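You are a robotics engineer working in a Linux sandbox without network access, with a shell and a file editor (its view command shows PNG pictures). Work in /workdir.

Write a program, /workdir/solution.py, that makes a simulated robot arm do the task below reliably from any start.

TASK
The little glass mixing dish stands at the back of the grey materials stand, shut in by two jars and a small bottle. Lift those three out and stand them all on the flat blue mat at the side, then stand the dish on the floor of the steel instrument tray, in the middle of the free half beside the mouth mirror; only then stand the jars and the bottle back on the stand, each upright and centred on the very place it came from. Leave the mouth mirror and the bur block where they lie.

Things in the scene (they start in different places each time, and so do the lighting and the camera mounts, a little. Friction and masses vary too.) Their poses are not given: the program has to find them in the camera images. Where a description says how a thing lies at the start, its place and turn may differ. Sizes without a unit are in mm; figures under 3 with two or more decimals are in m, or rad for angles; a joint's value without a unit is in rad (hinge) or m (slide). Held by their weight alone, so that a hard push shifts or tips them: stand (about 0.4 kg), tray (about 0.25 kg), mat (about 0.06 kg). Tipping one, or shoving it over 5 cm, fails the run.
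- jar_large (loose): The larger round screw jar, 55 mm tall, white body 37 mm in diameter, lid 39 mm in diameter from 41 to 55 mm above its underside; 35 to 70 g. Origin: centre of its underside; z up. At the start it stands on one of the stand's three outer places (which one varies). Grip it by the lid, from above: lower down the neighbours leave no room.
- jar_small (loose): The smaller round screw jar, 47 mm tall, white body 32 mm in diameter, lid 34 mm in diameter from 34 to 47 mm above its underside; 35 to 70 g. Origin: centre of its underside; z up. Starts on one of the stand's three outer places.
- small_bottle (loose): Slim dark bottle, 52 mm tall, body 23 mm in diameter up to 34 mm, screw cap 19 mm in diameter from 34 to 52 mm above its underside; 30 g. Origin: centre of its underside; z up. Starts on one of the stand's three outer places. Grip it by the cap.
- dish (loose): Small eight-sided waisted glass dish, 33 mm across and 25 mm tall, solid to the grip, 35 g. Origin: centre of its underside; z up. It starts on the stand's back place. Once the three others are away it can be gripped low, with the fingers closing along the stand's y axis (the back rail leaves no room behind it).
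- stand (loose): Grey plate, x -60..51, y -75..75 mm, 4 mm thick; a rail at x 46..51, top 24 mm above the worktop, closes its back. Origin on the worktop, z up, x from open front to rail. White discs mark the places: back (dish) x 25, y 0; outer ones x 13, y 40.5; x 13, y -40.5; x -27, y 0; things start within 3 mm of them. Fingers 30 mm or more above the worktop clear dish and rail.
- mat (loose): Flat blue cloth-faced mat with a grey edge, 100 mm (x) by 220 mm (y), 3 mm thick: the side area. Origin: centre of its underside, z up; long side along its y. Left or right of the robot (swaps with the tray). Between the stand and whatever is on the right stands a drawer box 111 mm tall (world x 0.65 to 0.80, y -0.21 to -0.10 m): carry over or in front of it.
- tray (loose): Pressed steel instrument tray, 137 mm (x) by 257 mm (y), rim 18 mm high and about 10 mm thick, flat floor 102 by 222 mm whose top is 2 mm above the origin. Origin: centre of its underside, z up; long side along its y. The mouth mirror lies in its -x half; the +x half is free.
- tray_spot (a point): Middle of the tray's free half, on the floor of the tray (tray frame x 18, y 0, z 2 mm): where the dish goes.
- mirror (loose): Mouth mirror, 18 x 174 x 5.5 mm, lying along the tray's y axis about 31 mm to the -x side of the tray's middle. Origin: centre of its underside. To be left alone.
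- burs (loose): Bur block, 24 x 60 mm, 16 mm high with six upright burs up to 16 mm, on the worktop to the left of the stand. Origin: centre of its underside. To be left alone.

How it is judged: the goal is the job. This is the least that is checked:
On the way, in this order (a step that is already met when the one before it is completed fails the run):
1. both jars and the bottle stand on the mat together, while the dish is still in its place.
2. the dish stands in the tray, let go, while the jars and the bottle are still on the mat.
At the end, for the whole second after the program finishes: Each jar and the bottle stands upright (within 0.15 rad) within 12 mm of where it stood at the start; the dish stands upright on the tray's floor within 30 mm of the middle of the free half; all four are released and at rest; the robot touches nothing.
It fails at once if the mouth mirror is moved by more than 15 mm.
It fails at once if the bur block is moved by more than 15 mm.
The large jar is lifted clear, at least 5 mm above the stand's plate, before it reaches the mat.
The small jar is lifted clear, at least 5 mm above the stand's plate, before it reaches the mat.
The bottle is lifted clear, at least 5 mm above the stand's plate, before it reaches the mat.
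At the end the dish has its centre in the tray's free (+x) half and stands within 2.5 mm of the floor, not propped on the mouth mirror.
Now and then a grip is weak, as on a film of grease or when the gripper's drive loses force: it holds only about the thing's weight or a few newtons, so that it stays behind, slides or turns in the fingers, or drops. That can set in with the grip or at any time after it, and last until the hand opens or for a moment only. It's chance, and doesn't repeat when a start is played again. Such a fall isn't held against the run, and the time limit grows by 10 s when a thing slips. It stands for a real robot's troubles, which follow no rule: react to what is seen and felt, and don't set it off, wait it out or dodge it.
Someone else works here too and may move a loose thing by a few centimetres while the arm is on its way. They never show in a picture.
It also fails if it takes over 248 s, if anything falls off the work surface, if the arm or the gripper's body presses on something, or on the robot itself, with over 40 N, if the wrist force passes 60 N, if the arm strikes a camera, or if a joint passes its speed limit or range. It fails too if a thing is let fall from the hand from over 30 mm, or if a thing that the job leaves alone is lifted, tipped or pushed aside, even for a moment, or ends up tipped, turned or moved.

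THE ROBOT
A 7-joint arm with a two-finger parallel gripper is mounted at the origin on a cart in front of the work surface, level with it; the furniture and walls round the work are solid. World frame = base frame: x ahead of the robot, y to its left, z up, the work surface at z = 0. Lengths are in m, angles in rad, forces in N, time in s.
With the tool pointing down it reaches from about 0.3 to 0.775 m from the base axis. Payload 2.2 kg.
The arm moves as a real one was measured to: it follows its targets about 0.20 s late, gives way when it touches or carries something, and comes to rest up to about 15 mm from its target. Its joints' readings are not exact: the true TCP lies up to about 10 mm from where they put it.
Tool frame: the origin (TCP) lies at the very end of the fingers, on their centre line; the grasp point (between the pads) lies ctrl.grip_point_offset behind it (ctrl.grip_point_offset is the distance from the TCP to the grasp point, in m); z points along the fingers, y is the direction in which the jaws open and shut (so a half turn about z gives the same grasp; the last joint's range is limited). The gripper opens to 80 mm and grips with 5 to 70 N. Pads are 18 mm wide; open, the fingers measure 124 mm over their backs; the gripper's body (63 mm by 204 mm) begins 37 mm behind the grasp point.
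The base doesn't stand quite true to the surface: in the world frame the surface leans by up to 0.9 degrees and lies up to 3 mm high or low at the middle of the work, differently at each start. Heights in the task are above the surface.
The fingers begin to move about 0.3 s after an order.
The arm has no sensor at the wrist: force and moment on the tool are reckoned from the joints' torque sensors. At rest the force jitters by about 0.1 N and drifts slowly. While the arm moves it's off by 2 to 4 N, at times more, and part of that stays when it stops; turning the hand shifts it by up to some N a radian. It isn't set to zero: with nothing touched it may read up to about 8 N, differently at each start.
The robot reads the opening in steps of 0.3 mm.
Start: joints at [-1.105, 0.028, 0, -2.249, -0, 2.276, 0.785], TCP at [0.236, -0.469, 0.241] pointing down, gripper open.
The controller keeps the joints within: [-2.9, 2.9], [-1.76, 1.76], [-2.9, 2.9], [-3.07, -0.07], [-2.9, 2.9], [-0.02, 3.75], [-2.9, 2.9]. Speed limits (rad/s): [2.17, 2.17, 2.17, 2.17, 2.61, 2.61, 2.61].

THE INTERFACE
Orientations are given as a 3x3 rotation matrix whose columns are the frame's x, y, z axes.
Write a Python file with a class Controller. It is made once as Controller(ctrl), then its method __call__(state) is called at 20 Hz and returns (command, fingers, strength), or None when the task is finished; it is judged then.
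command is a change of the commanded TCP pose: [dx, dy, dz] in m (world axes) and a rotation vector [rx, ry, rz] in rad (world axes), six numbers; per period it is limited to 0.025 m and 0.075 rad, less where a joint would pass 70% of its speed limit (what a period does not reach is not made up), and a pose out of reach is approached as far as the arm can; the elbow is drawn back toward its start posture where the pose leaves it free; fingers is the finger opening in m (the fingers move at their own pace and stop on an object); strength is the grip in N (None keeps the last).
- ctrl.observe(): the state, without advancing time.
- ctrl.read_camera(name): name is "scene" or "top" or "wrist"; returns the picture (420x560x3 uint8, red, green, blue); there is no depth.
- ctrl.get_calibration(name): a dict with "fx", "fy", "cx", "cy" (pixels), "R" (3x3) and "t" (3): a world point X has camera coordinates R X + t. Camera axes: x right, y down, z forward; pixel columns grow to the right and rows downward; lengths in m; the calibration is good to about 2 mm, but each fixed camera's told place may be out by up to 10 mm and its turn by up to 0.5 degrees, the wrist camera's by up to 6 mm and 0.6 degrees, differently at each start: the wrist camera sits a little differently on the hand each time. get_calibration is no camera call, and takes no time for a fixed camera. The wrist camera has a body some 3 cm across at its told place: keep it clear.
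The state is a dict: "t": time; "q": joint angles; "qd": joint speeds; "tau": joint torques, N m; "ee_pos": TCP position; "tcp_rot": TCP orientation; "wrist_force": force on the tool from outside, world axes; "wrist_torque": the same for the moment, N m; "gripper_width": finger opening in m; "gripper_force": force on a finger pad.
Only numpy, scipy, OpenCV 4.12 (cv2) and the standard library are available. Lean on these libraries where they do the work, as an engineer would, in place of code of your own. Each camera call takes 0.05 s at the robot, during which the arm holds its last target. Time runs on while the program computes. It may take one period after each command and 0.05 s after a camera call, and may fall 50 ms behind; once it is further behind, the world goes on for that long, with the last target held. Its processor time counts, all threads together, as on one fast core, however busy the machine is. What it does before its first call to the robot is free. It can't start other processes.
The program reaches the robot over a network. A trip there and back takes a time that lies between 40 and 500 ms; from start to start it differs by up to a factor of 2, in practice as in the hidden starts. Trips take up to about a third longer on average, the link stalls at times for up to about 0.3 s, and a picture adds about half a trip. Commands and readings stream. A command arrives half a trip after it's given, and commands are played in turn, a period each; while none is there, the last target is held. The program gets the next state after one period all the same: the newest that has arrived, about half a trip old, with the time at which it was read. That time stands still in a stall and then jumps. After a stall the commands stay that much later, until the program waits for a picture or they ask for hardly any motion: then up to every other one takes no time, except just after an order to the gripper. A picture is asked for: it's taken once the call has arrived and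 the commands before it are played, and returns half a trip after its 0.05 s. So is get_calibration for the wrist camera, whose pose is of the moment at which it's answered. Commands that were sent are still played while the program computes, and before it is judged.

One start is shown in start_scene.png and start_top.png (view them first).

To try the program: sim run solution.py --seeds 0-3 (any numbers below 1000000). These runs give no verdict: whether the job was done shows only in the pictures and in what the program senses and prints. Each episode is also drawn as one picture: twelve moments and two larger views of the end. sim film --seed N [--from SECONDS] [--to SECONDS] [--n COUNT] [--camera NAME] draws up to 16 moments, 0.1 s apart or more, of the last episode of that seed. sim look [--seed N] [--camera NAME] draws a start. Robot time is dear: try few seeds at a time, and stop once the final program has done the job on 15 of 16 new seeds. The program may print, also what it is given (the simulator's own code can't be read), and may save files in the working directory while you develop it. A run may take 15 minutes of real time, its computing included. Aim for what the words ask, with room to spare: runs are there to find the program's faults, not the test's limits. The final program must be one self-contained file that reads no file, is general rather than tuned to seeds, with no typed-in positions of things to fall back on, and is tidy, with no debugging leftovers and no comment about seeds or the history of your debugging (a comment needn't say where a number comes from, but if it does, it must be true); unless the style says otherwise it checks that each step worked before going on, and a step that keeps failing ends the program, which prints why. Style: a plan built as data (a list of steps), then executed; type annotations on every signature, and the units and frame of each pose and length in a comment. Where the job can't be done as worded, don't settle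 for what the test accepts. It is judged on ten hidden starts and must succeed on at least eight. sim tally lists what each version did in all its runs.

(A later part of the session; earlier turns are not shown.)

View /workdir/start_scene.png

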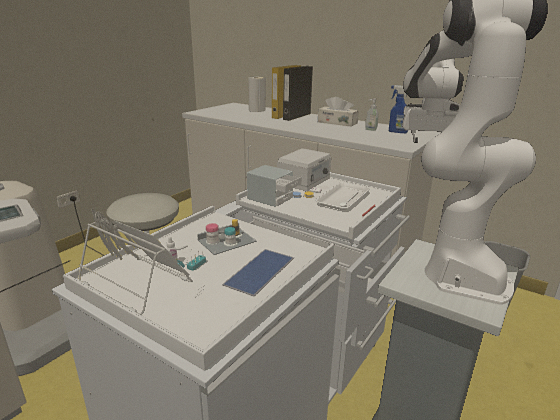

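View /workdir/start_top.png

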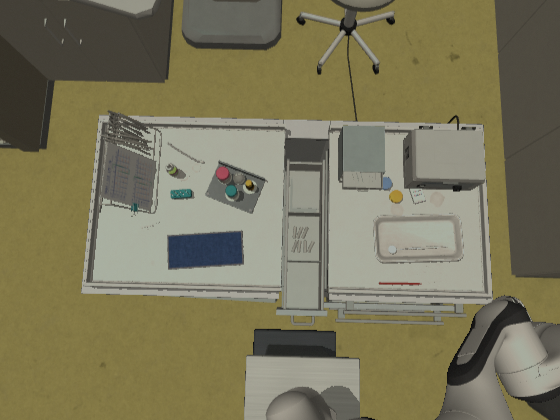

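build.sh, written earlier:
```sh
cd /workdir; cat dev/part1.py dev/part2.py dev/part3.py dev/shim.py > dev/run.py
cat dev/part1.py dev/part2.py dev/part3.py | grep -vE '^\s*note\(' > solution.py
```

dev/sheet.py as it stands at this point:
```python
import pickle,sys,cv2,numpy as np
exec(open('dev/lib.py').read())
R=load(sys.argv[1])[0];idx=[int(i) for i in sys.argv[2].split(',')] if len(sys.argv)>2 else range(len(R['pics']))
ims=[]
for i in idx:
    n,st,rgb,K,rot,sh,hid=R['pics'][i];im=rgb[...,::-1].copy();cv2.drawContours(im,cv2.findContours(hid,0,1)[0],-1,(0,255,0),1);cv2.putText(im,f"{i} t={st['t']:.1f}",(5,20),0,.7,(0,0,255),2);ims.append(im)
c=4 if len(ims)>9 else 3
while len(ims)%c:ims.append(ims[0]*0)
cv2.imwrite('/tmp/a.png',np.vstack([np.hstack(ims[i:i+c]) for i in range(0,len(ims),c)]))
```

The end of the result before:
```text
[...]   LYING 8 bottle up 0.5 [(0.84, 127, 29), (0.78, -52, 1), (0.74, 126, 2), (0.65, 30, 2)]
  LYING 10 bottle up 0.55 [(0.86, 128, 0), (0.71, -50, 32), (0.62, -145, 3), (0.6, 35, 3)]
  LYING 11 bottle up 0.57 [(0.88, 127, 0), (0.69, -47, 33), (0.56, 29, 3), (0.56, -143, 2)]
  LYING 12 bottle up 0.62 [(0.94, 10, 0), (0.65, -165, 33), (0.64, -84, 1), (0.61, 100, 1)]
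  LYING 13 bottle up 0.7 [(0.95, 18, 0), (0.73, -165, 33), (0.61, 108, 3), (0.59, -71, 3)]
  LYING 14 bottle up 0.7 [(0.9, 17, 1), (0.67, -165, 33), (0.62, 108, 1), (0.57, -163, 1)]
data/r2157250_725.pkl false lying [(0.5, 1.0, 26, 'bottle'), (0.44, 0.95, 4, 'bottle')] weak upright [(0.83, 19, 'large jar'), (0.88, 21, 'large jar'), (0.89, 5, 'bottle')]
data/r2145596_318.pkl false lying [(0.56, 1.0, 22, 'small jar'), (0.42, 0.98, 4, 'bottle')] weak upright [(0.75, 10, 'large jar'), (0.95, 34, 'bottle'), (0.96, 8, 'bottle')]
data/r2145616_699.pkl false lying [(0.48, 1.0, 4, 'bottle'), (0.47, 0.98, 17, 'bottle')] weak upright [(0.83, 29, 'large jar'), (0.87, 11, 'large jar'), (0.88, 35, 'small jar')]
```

```bash
cd /workdir; cat > dev/tip.py <<'E'

# ---- dev: tip each vessel over once instead of placing it
_place=Job.place;_done=set();_rng=np.random.default_rng()
def _tip(self,step,in_hand):
    th=step.thing;r,sc=self.robot,self.scene
    if th is DISH: raise StepFailed('test over')
    if th in _done:
        yield from _place(self,step,in_hand);return
    _done.add(th);del sc.things[th]
    for _ in range(500):
        p=np.array([_rng.uniform(.42,.62),_rng.choice([-1,1,1])*_rng.uniform(.16,.4),0]);y=bearing(p)+_rng.uniform(-1.4,1.6)
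        g=hand_pose(sc.ground(p)+.045*UP,y,_rng.choice([-.8,.7]))
        if in_reach(g) and clearance(g[None],np.vstack([hand_points(.06),load_points(th)]),sc.blocks())[0]>.02 and sc.support(p,.03) is not TRAY:break
    print('tip',th.name,np.round(g,2))
    yield from r.shift(.06*UP);yield from self.travel(g+hand_pose(.08*UP,0),th);yield from r.lower(g);yield from r.rest();yield from r.fingers(.07)
    raise GripFailed('tipped')
Job.place=_tip
E
sh dev/build.sh; cat dev/run.py dev/tip.py > dev/drop.py;  time sim run dev/drop.py --seeds 14-15
```

```text
seed 14: ran (95.27 s, 3.27 s of it while the program computed)
  peaks (forces smoothed over 0.04 s; joint_speed as a share of its limit): {'wrist_N': 4.24, 'joint_speed': 0.7}
  printed:
    saved data/r2159017_955
    tip large jar [ 0.44 -0.24  0.05 -0.49  0.7   0.  ]
     25.6 s  large jar: tipped
     31.9 s  standing the large jar up
     51.8 s  the large jar stands on the mat, 7.3 mm from its spot
    tip bottle [0.51 0.17 0.05 1.49 0.7  0.  ]
     66.4 s  bottle: tipped
     73.0 s  looking for the bottle
     93.8 s  gave up: the bottle is nowhere on the worktop
seed 15: ran (75.97 s, 3.18 s of it while the program computed)
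  peaks (forces smoothed over 0.04 s; joint_speed as a share of its limit): {'wrist_N': 2.7, 'joint_speed': 0.72}
  printed:
    saved data/r2159019_816
    tip small jar [ 0.44 -0.4   0.04 -2.01 -0.8   0.  ]
     27.6 s  small jar: tipped
     35.4 s  looking for the small jar
     42.6 s  looking for the small jar
     49.6 s  looking for the small jar
     56.7 s  looking for the small jar
     63.8 s  looking for the small jar
     70.8 s  looking for the small jar
     74.3 s  gave up: the small jar could not be measured
seed 14 drawn, picture: /workdir/pics/film_15_14.png
seed 15 drawn, picture: /workdir/pics/film_15_15.png
2 run

real	1m18.408s
user	0m0.028s
sys	0m0.006s
```

```bash
cd /workdir; awk '$1>25 && $1<80' data/r2159017_955.txt | grep -v " lie "| cut -c1-170; echo; awk '$1>27 && $1<46' data/r2159019_816.txt | cut -c1-170; python3 dev/sheet.py data/r2159017_955.pkl 7,8,9,10,11,13,14,15,16; cp /tmp/a.png /tmp/b.png;  python3 dev/sheet.py data/r2159019_816.pkl 7,8,9,10,11,12
```

View /tmp/b.png

View /tmp/a.png

```text
25.62 PRINT  25.6 s  large jar: tipped
28.11 route 1 [ 434.4 -235.   107.3 -488.4  700.     0. ] [ 436.8 -236.3   99.3 -368.2  350.     0. ] [ 439.2 -237.7   91.3 -248.     0.     0. ]
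30.34 PIC 8 wrist_view
30.34 fits large jar [(0.81, True, 42), (0.81, True, 42), (0.6, True, 41), (0.13, False, 49)]
30.34 thing large jar [ 476.8 -256.3    9.2] -28.82 moved [ 37.5 -18.6   3. ] share 0.81 LYING
30.34 route 1 [ 439.2 -237.7   91.3 -248.     0.     0. ] [ 458.  -247.    91.3 -375.5    0.     0. ] [ 476.8 -256.3   91.3 -502.9    0.     0. ]
31.92 PIC 9 wrist_view
31.92 fixture mat [ 485.2 -278.1    5.7] -7.18 moved [ 0.2  0.7 -0.6] share [0.87, 0.87, 0.44, 0.2]
31.92 fits large jar [(0.85, True, 2), (0.85, True, 2), (0.59, True, 1), (0.58, True, 2)]
31.92 thing large jar [ 476.7 -257.2    8.7] -28.11 moved [-0.3 -1.6 -0. ] share 0.85 LYING
31.92 PRINT  31.9 s  standing the large jar up
31.92 righting [ 472.8 -255.1   22.5 -490.5  523.6    0. ] [  478.5  -243.3    52.3  1086.3 -1047.2     0. ]
31.92 route 1 [ 476.8 -256.3   91.3 -502.9    0.     0. ] [ 474.8 -255.7  101.9 -496.7  261.8    0. ] [ 472.8 -255.1  112.5 -490.5  523.6    0. ]
35.60 trim [-2.4 -1.3  1.2] [ -486.8   732.6    -7.3 -1757.9   -12.9  1958.9   780. ]
36.44 trim [-0.2 -0.6  0.5] [ -486.8   736.9    -4.5 -1752.    -12.9  1958.8   780. ]
37.39 width 38.39 25.00
38.83 route 1 [ 467.5 -253.   118.5 -490.5  523.6    0. ] [ 473.  -248.1  128.5  297.9 -261.8    0. ] [  478.5  -243.3   138.5  1086.3 -1047.2     0. ]
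43.68 trim [1.5 2.3 1.3] [-1157.9   661.    441.6 -2060.3   853.1  2166.1 -1639.5]
44.52 trim [0.6 0.4 0.3] [-1157.9   663.    438.6 -2057.5   848.6  2166.1 -1639.5]
46.17 touch [ 4.5  6.6 45.6] 7.33
48.71 route 1 [  474.2  -241.    126.7  1086.3 -1047.2     0. ] [ 474.6 -245.5  108.7  422.  -523.6    0. ] [ 475.  -250.    90.7 -242.2    0.     0. ]
51.77 PIC 10 wrist_view
51.77 fixture mat [ 485.1 -278.     6. ] -7.12 moved [-0.1  0.   0.3] share [0.86, 0.86, 0.51, 0.48]
51.77 fits large jar [(1.0, False, 9), (1.0, False, 9)]
51.77 thing large jar [ 483.1 -246.9    9. ] -23.11 moved [ 8.2  3.  -0. ] share 1.00 
51.77 PRINT  51.8 s  the large jar stands on the mat, 7.3 mm from its spot
51.77 route 1 [ 475.  -250.    90.7 -242.2    0.     0. ] [ 571.1   -9.1   89.8 -364.8    0.     0. ] [ 667.3  231.7   88.8 -487.4    0.     0. ]
54.77 PIC 11 wrist_view
54.77 fixture stand [667.3 185.8   3.6] 14.57 moved [-0.3 -1.3 -0.3] share [0.82, 0.82, 0.46, 0.69]
54.77 fits bottle [(1.0, False, 1), (1.0, False, 1), (0.25, False, 17)]
54.77 thing bottle [666.9 231.3   7.6] -3.48 moved [-0.3  0.9  0. ] share 1.00 
56.86 PIC 12 wrist_view
56.86 fits bottle [(0.96, False, 1), (0.95, False, 1), (0.0, False, 34)]
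56.86 thing bottle [665.7 231.5   7.6] 4.45 moved [-1.3  0.2  0. ] share 0.96 
56.86 grip error [-2.3  2.2  1. ]
57.81 width 18.15 24.93
57.81 in hand [  4.   -0.  -37.9]
58.86 PRINT tip bottle [ 510.  170.   50. 1490.  700.    0.]
60.21 route 1 [ 656.   231.1  147.4 -487.6    0.     0. ] [582.8 200.1 137.1 501.2 350.    0. ] [ 509.5  169.   126.9 1490.   700.     0. ]
66.44 PRINT  66.4 s  bottle: tipped
69.22 route 1 [ 505.5  165.7  103.  1490.   700.     0. ] [508.3 166.5  95.  824.1 350.    0. ] [511.  167.3  87.  158.2   0.    0. ]
71.95 PIC 13 wrist_view
73.03 PIC 14 wrist_view
73.03 fits bottle [(0.46, True, 26), (0.46, True, 4), (0.44, True, 4), (0.41, False, 35)]
73.03 PRINT  73.0 s  looking for the bottle
73.03 route 1 [511.  167.3  87.  158.2   0.    0. ] [498.5 167.3 124.2  79.1   0.    0. ] [486.  167.3 161.5   0.    0.    0. ]
74.72 PIC 15 wrist_view
74.72 fits bottle [(0.68, True, 28), (0.57, True, 6), (0.56, True, 30), (0.56, True, 27)]
74.72 route 1 [486.  167.3 161.5   0.    0.    0. ] [543.  168.7 162.5   0.    0.    0. ] [600.  170.  163.4   0.    0.    0. ]
76.58 PIC 16 wrist_view
76.58 fits bottle [(0.71, False, 91), (0.64, True, 122), (0.61, True, 116), (0.6, True, 122)]
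76.58 route 1 [600.  170.  163.4   0.    0.    0. ] [510.  170.  162.1   0.    0.    0. ] [420.  170.  160.8   0.    0.    0. ]
78.71 PIC 17 wrist_view
78.71 fits bottle [(0.57, True, 76), (0.52, False, 68), (0.28, False, 75), (0.0, False, 0)]
78.71 route 1 [420.  170.  160.8   0.    0.    0. ] [510.  265.  160.9   0.    0.    0. ] [600. 360. 161.   0.   0.   0.]

27.62 PRINT  27.6 s  small jar: tipped
30.47 route 1 [  432.6  -394.2    97.8 -2012.6  -800.      0. ] [  435.1  -396.4    89.8 -1191.1  -400.      0. ] [ 437.5 -398.6   81.8 -369.5    0.     0. ]
33.62 PIC 7 wrist_view
35.42 PIC 8 wrist_view
35.42 fixture mat [ 459.1 -288.5   -4.2] 6.35 moved [-1.   0.7 -0.9] share [0.86, 0.86, 0.55, 0.43]
35.42 lie 0.62 0.56 [ 448.2 -374.5   -1.2] 78.42
35.42 lie 0.69 0.54 [ 449.4 -374.6   -1.2] 75.90
35.42 lie 0.60 0.38 [ 449.3 -375.    -1.2] 251.18
35.42 lie 0.63 0.38 [ 448.5 -374.1   -1.2] 251.41
35.42 fits small jar [(0.68, True, 27), (0.62, True, 26), (0.54, True, 27), (0.52, True, 26)]
35.42 PRINT  35.4 s  looking for the small jar
35.42 route 1 [ 437.5 -398.6   81.8 -369.5    0.     0. ] [ 424.3 -398.2  118.8 -184.7    0.     0. ] [ 411.2 -397.8  155.9    0.     0.     0. ]
37.77 PIC 9 wrist_view
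37.77 lie 0.78 0.50 [ 448.4 -376.    -1.2] 73.50
37.77 lie 0.82 0.51 [ 448.6 -375.8   -1.2] 73.17
37.77 lie 0.76 0.34 [ 448.4 -376.    -1.2] 254.21
37.77 lie 0.80 0.32 [ 448.5 -376.2   -1.2] 254.90
37.77 fits small jar [(0.71, True, 25), (0.69, True, 25), (0.56, True, 25), (0.56, True, 25)]
37.77 route 1 [ 411.2 -397.8  155.9   -0.     0.     0. ] [ 415.6 -388.9  155.9   -0.     0.     0. ] [ 420.  -380.   155.9    0.     0.     0. ]
39.17 PIC 10 wrist_view
39.17 lie 0.87 0.60 [ 447.4 -378.2   -1.2] 73.43
39.17 lie 0.83 0.59 [ 447.2 -378.1   -1.2] 73.67
39.17 lie 0.78 0.38 [ 445.7 -378.9   -1.2] 257.04
39.17 lie 0.84 0.40 [ 445.1 -378.2   -1.2] 256.64
39.17 fits small jar [(0.79, True, 3), (0.78, True, 3), (0.64, True, 2), (0.6, True, 1)]
39.17 thing small jar [ 447.4 -378.2   -1.2] 73.43 moved [ 2.4  1.8 -0. ] share 0.79 LYING
39.17 route 1 [ 420.  -380.   155.9    0.     0.     0. ] [ 433.7 -379.1  118.3 -930.     0.     0. ] [  447.4  -378.2    80.8 -1860.      0.      0. ]
42.64 PIC 11 wrist_view
42.64 fixture mat [ 460.3 -287.9   -3.9] 6.25 moved [1.2 0.6 0.3] share [0.83, 0.83, 0.56, 0.33]
42.64 lie 0.58 0.44 [ 449.8 -376.6   -0.9] 69.00
42.64 lie 0.62 0.42 [ 449.3 -376.1   -0.9] 81.28
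42.64 fits small jar [(0.56, True, 2), (0.56, True, 2), (0.0, False, 12), (0.0, False, 9)]
42.64 PRINT  42.6 s  looking for the small jar
42.64 route 1 [  447.4  -378.2    80.8 -1860.      0.      0. ] [ 435.4 -377.9  118.5 -930.     0.     0. ] [ 423.4 -377.6  156.2    0.     0.     0. ]
```

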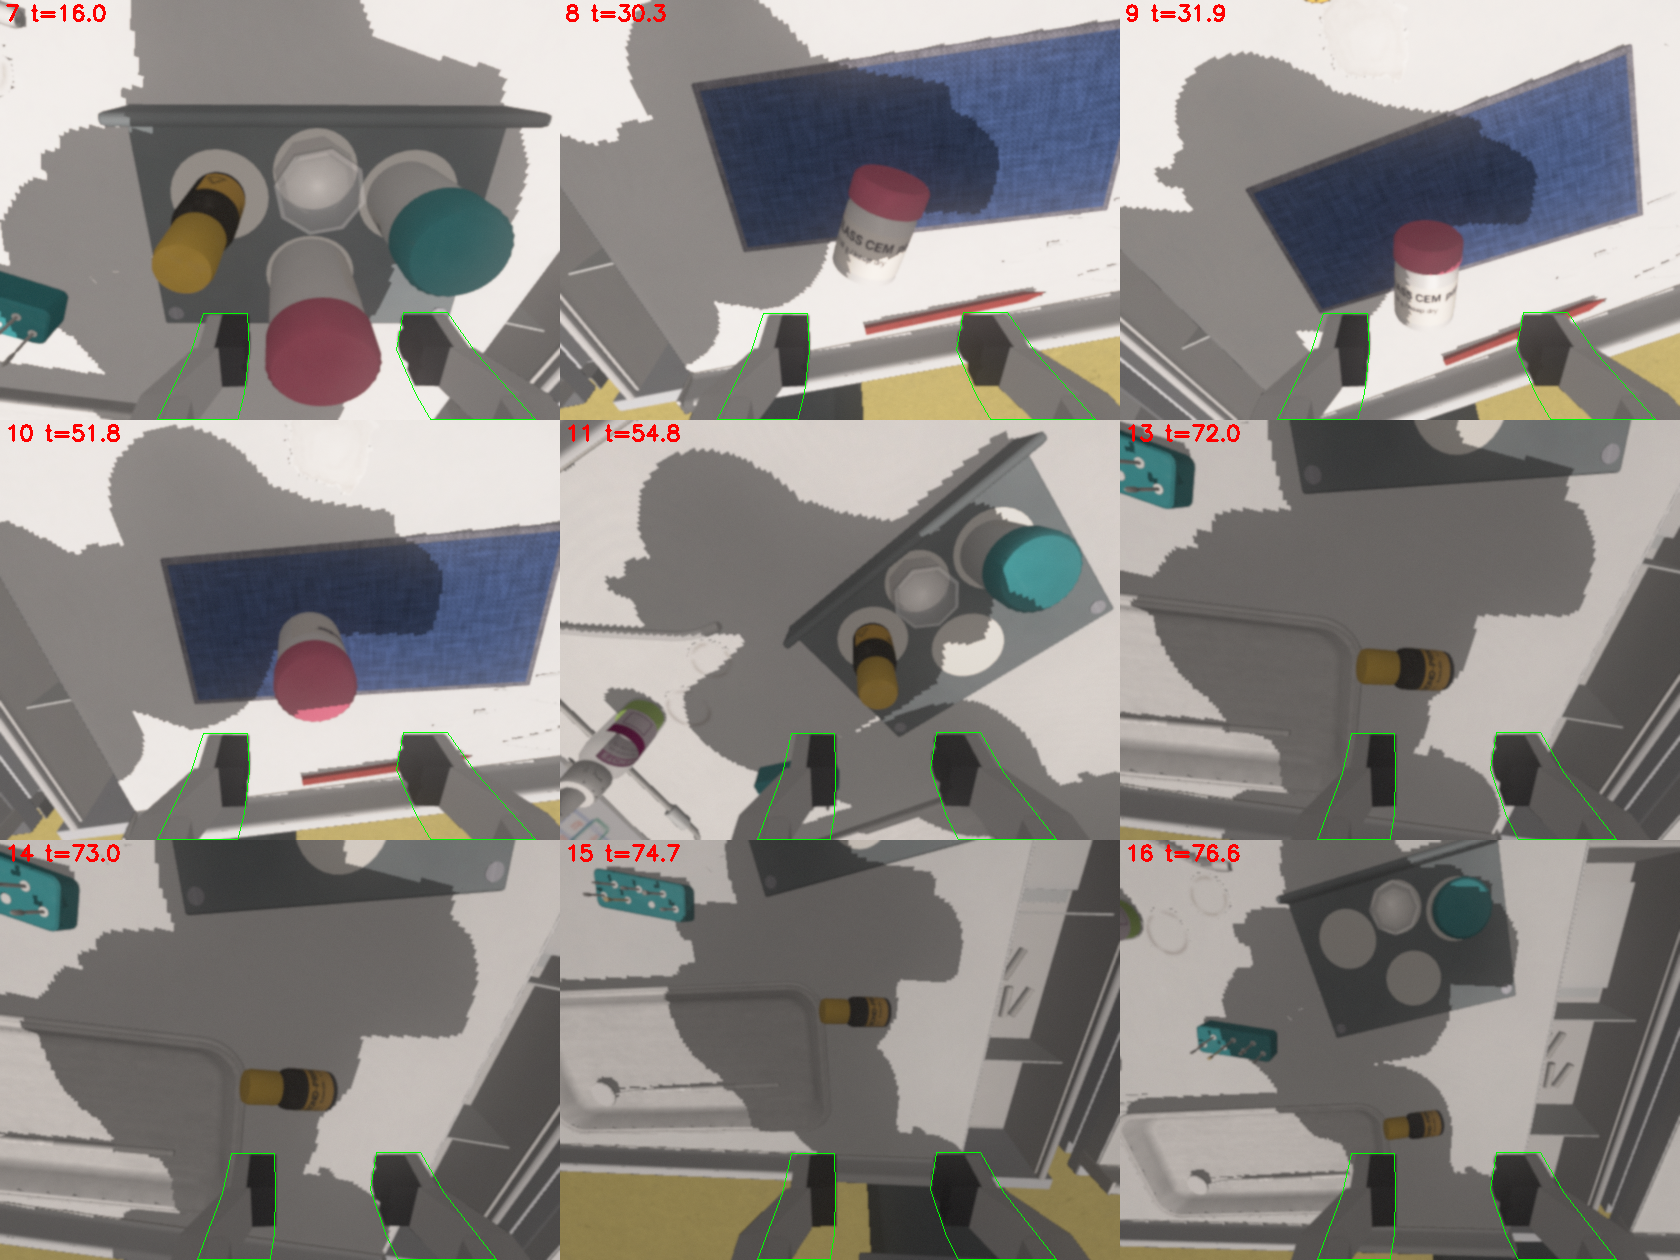

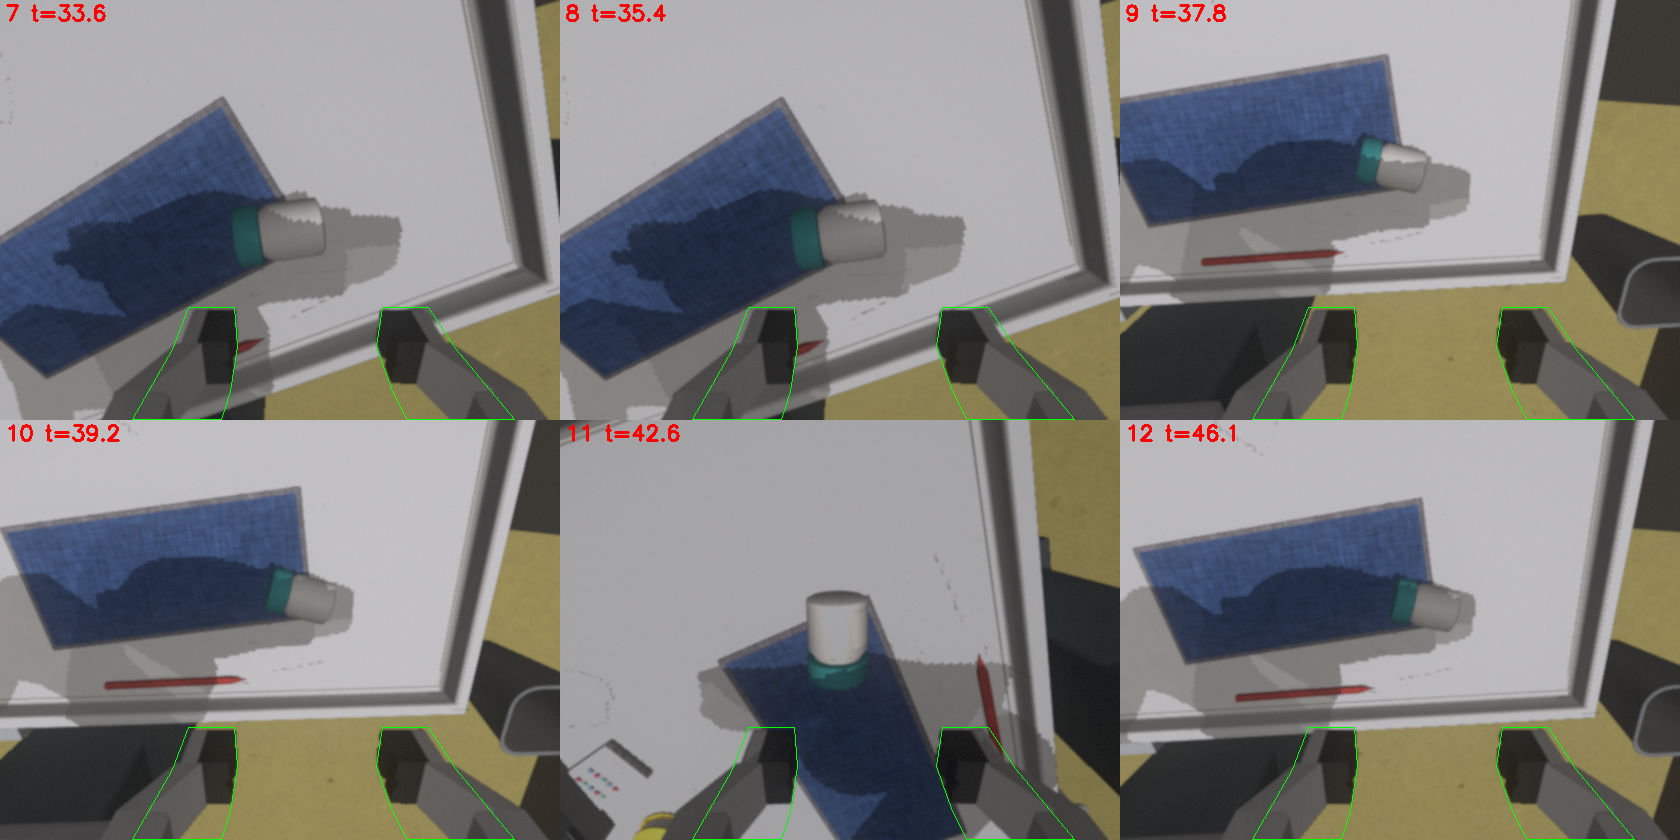

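```bash
cd /workdir; cat > dev/t16.py <<'E'
exec(open('dev/lib.py').read())
ims=[]
for f,i,th,p,y in [('2159019_816',8,JAR_SMALL,(.448,-.376,-.001),75),('2159019_816',11,JAR_SMALL,(.448,-.376,-.001),75),('2159019_816',10,JAR_SMALL,(.448,-.376,-.001),75),('2159017_955',9,JAR_LARGE,(.4767,-.2572,.0087),-28),('2159017_955',14,BOTTLE,(.513,.193,.002),90),('2159017_955',15,BOTTLE,(.513,.193,.002),90),('2159017_955',16,BOTTLE,(.513,.193,.002),90),('2157250_725',11,BOTTLE,(.4249,.3657,.002),126)]:
    R,V=load(f'data/r{f}.pkl');v=V[i];sh=vessel_shape(th,True,True)
    P,q=refine(v,v.tinted(th.tint),vessel_shape(th,True),Pose(np.array(p),np.radians(y)),(12,8,4,3),FIXED,2);print(th.name,np.round(P.pos*1e3,1),round(np.degrees(P.yaw)),round(q,2),end=' ')
    P,q=refine(v,v.shade(),sh,P,(4,3),.005,.7,ALL);print(np.round(P.pos*1e3,1),round(np.degrees(P.yaw)),round(q,2),round(edge_match(v,v.slopes(),sh,P,ALL),2))
    im=cv2.resize(v.rgb[...,::-1],None,fx=4,fy=4,interpolation=cv2.INTER_CUBIC);draw(im,v,sh,P,4);u=(v.project(P.to_world(np.array([-.017,0,.015])))*4).astype(int);ims.append(im[u[1]-240:u[1]+240,u[0]-240:u[0]+240])
cv2.imwrite('/tmp/a.png',np.vstack([np.hstack(ims[:4]),np.hstack(ims[4:])]))
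E
python3 dev/t16.py
```

View /tmp/a.png

```text
small jar [ 449.9 -375.2   -1. ] 75 0.96 [ 447.9 -374.3   -2.5] 78 0.73 0.56
small jar [ 449.8 -376.2   -1. ] 66 0.66 [ 450.3 -374.2   -6.2] 71 0.68 0.5
small jar [ 446.9 -377.6   -1. ] 74 0.98 [ 447.6 -378.3   -1.3] 73 0.85 0.61
large jar [ 476.3 -257.2    8.7] -29 0.92 [ 475.  -256.6    5.5] -28 0.85 0.69
bottle [508.1 196.2   2. ] 56 0.57 [509.5 196.6   4.4] 53 0.44 0.2
bottle [510.6 194.6   2. ] 91 0.71 [509.9 195.4  -0.6] 90 0.78 0.66
bottle [505.5 192.8   2. ] 97 0.68 [509.1 194.7   7. ] 100 0.79 0.55
bottle [424.9 365.7   2. ] 127 1.0 [426.7 364.3  -2.4] 127 0.85 0.62
```

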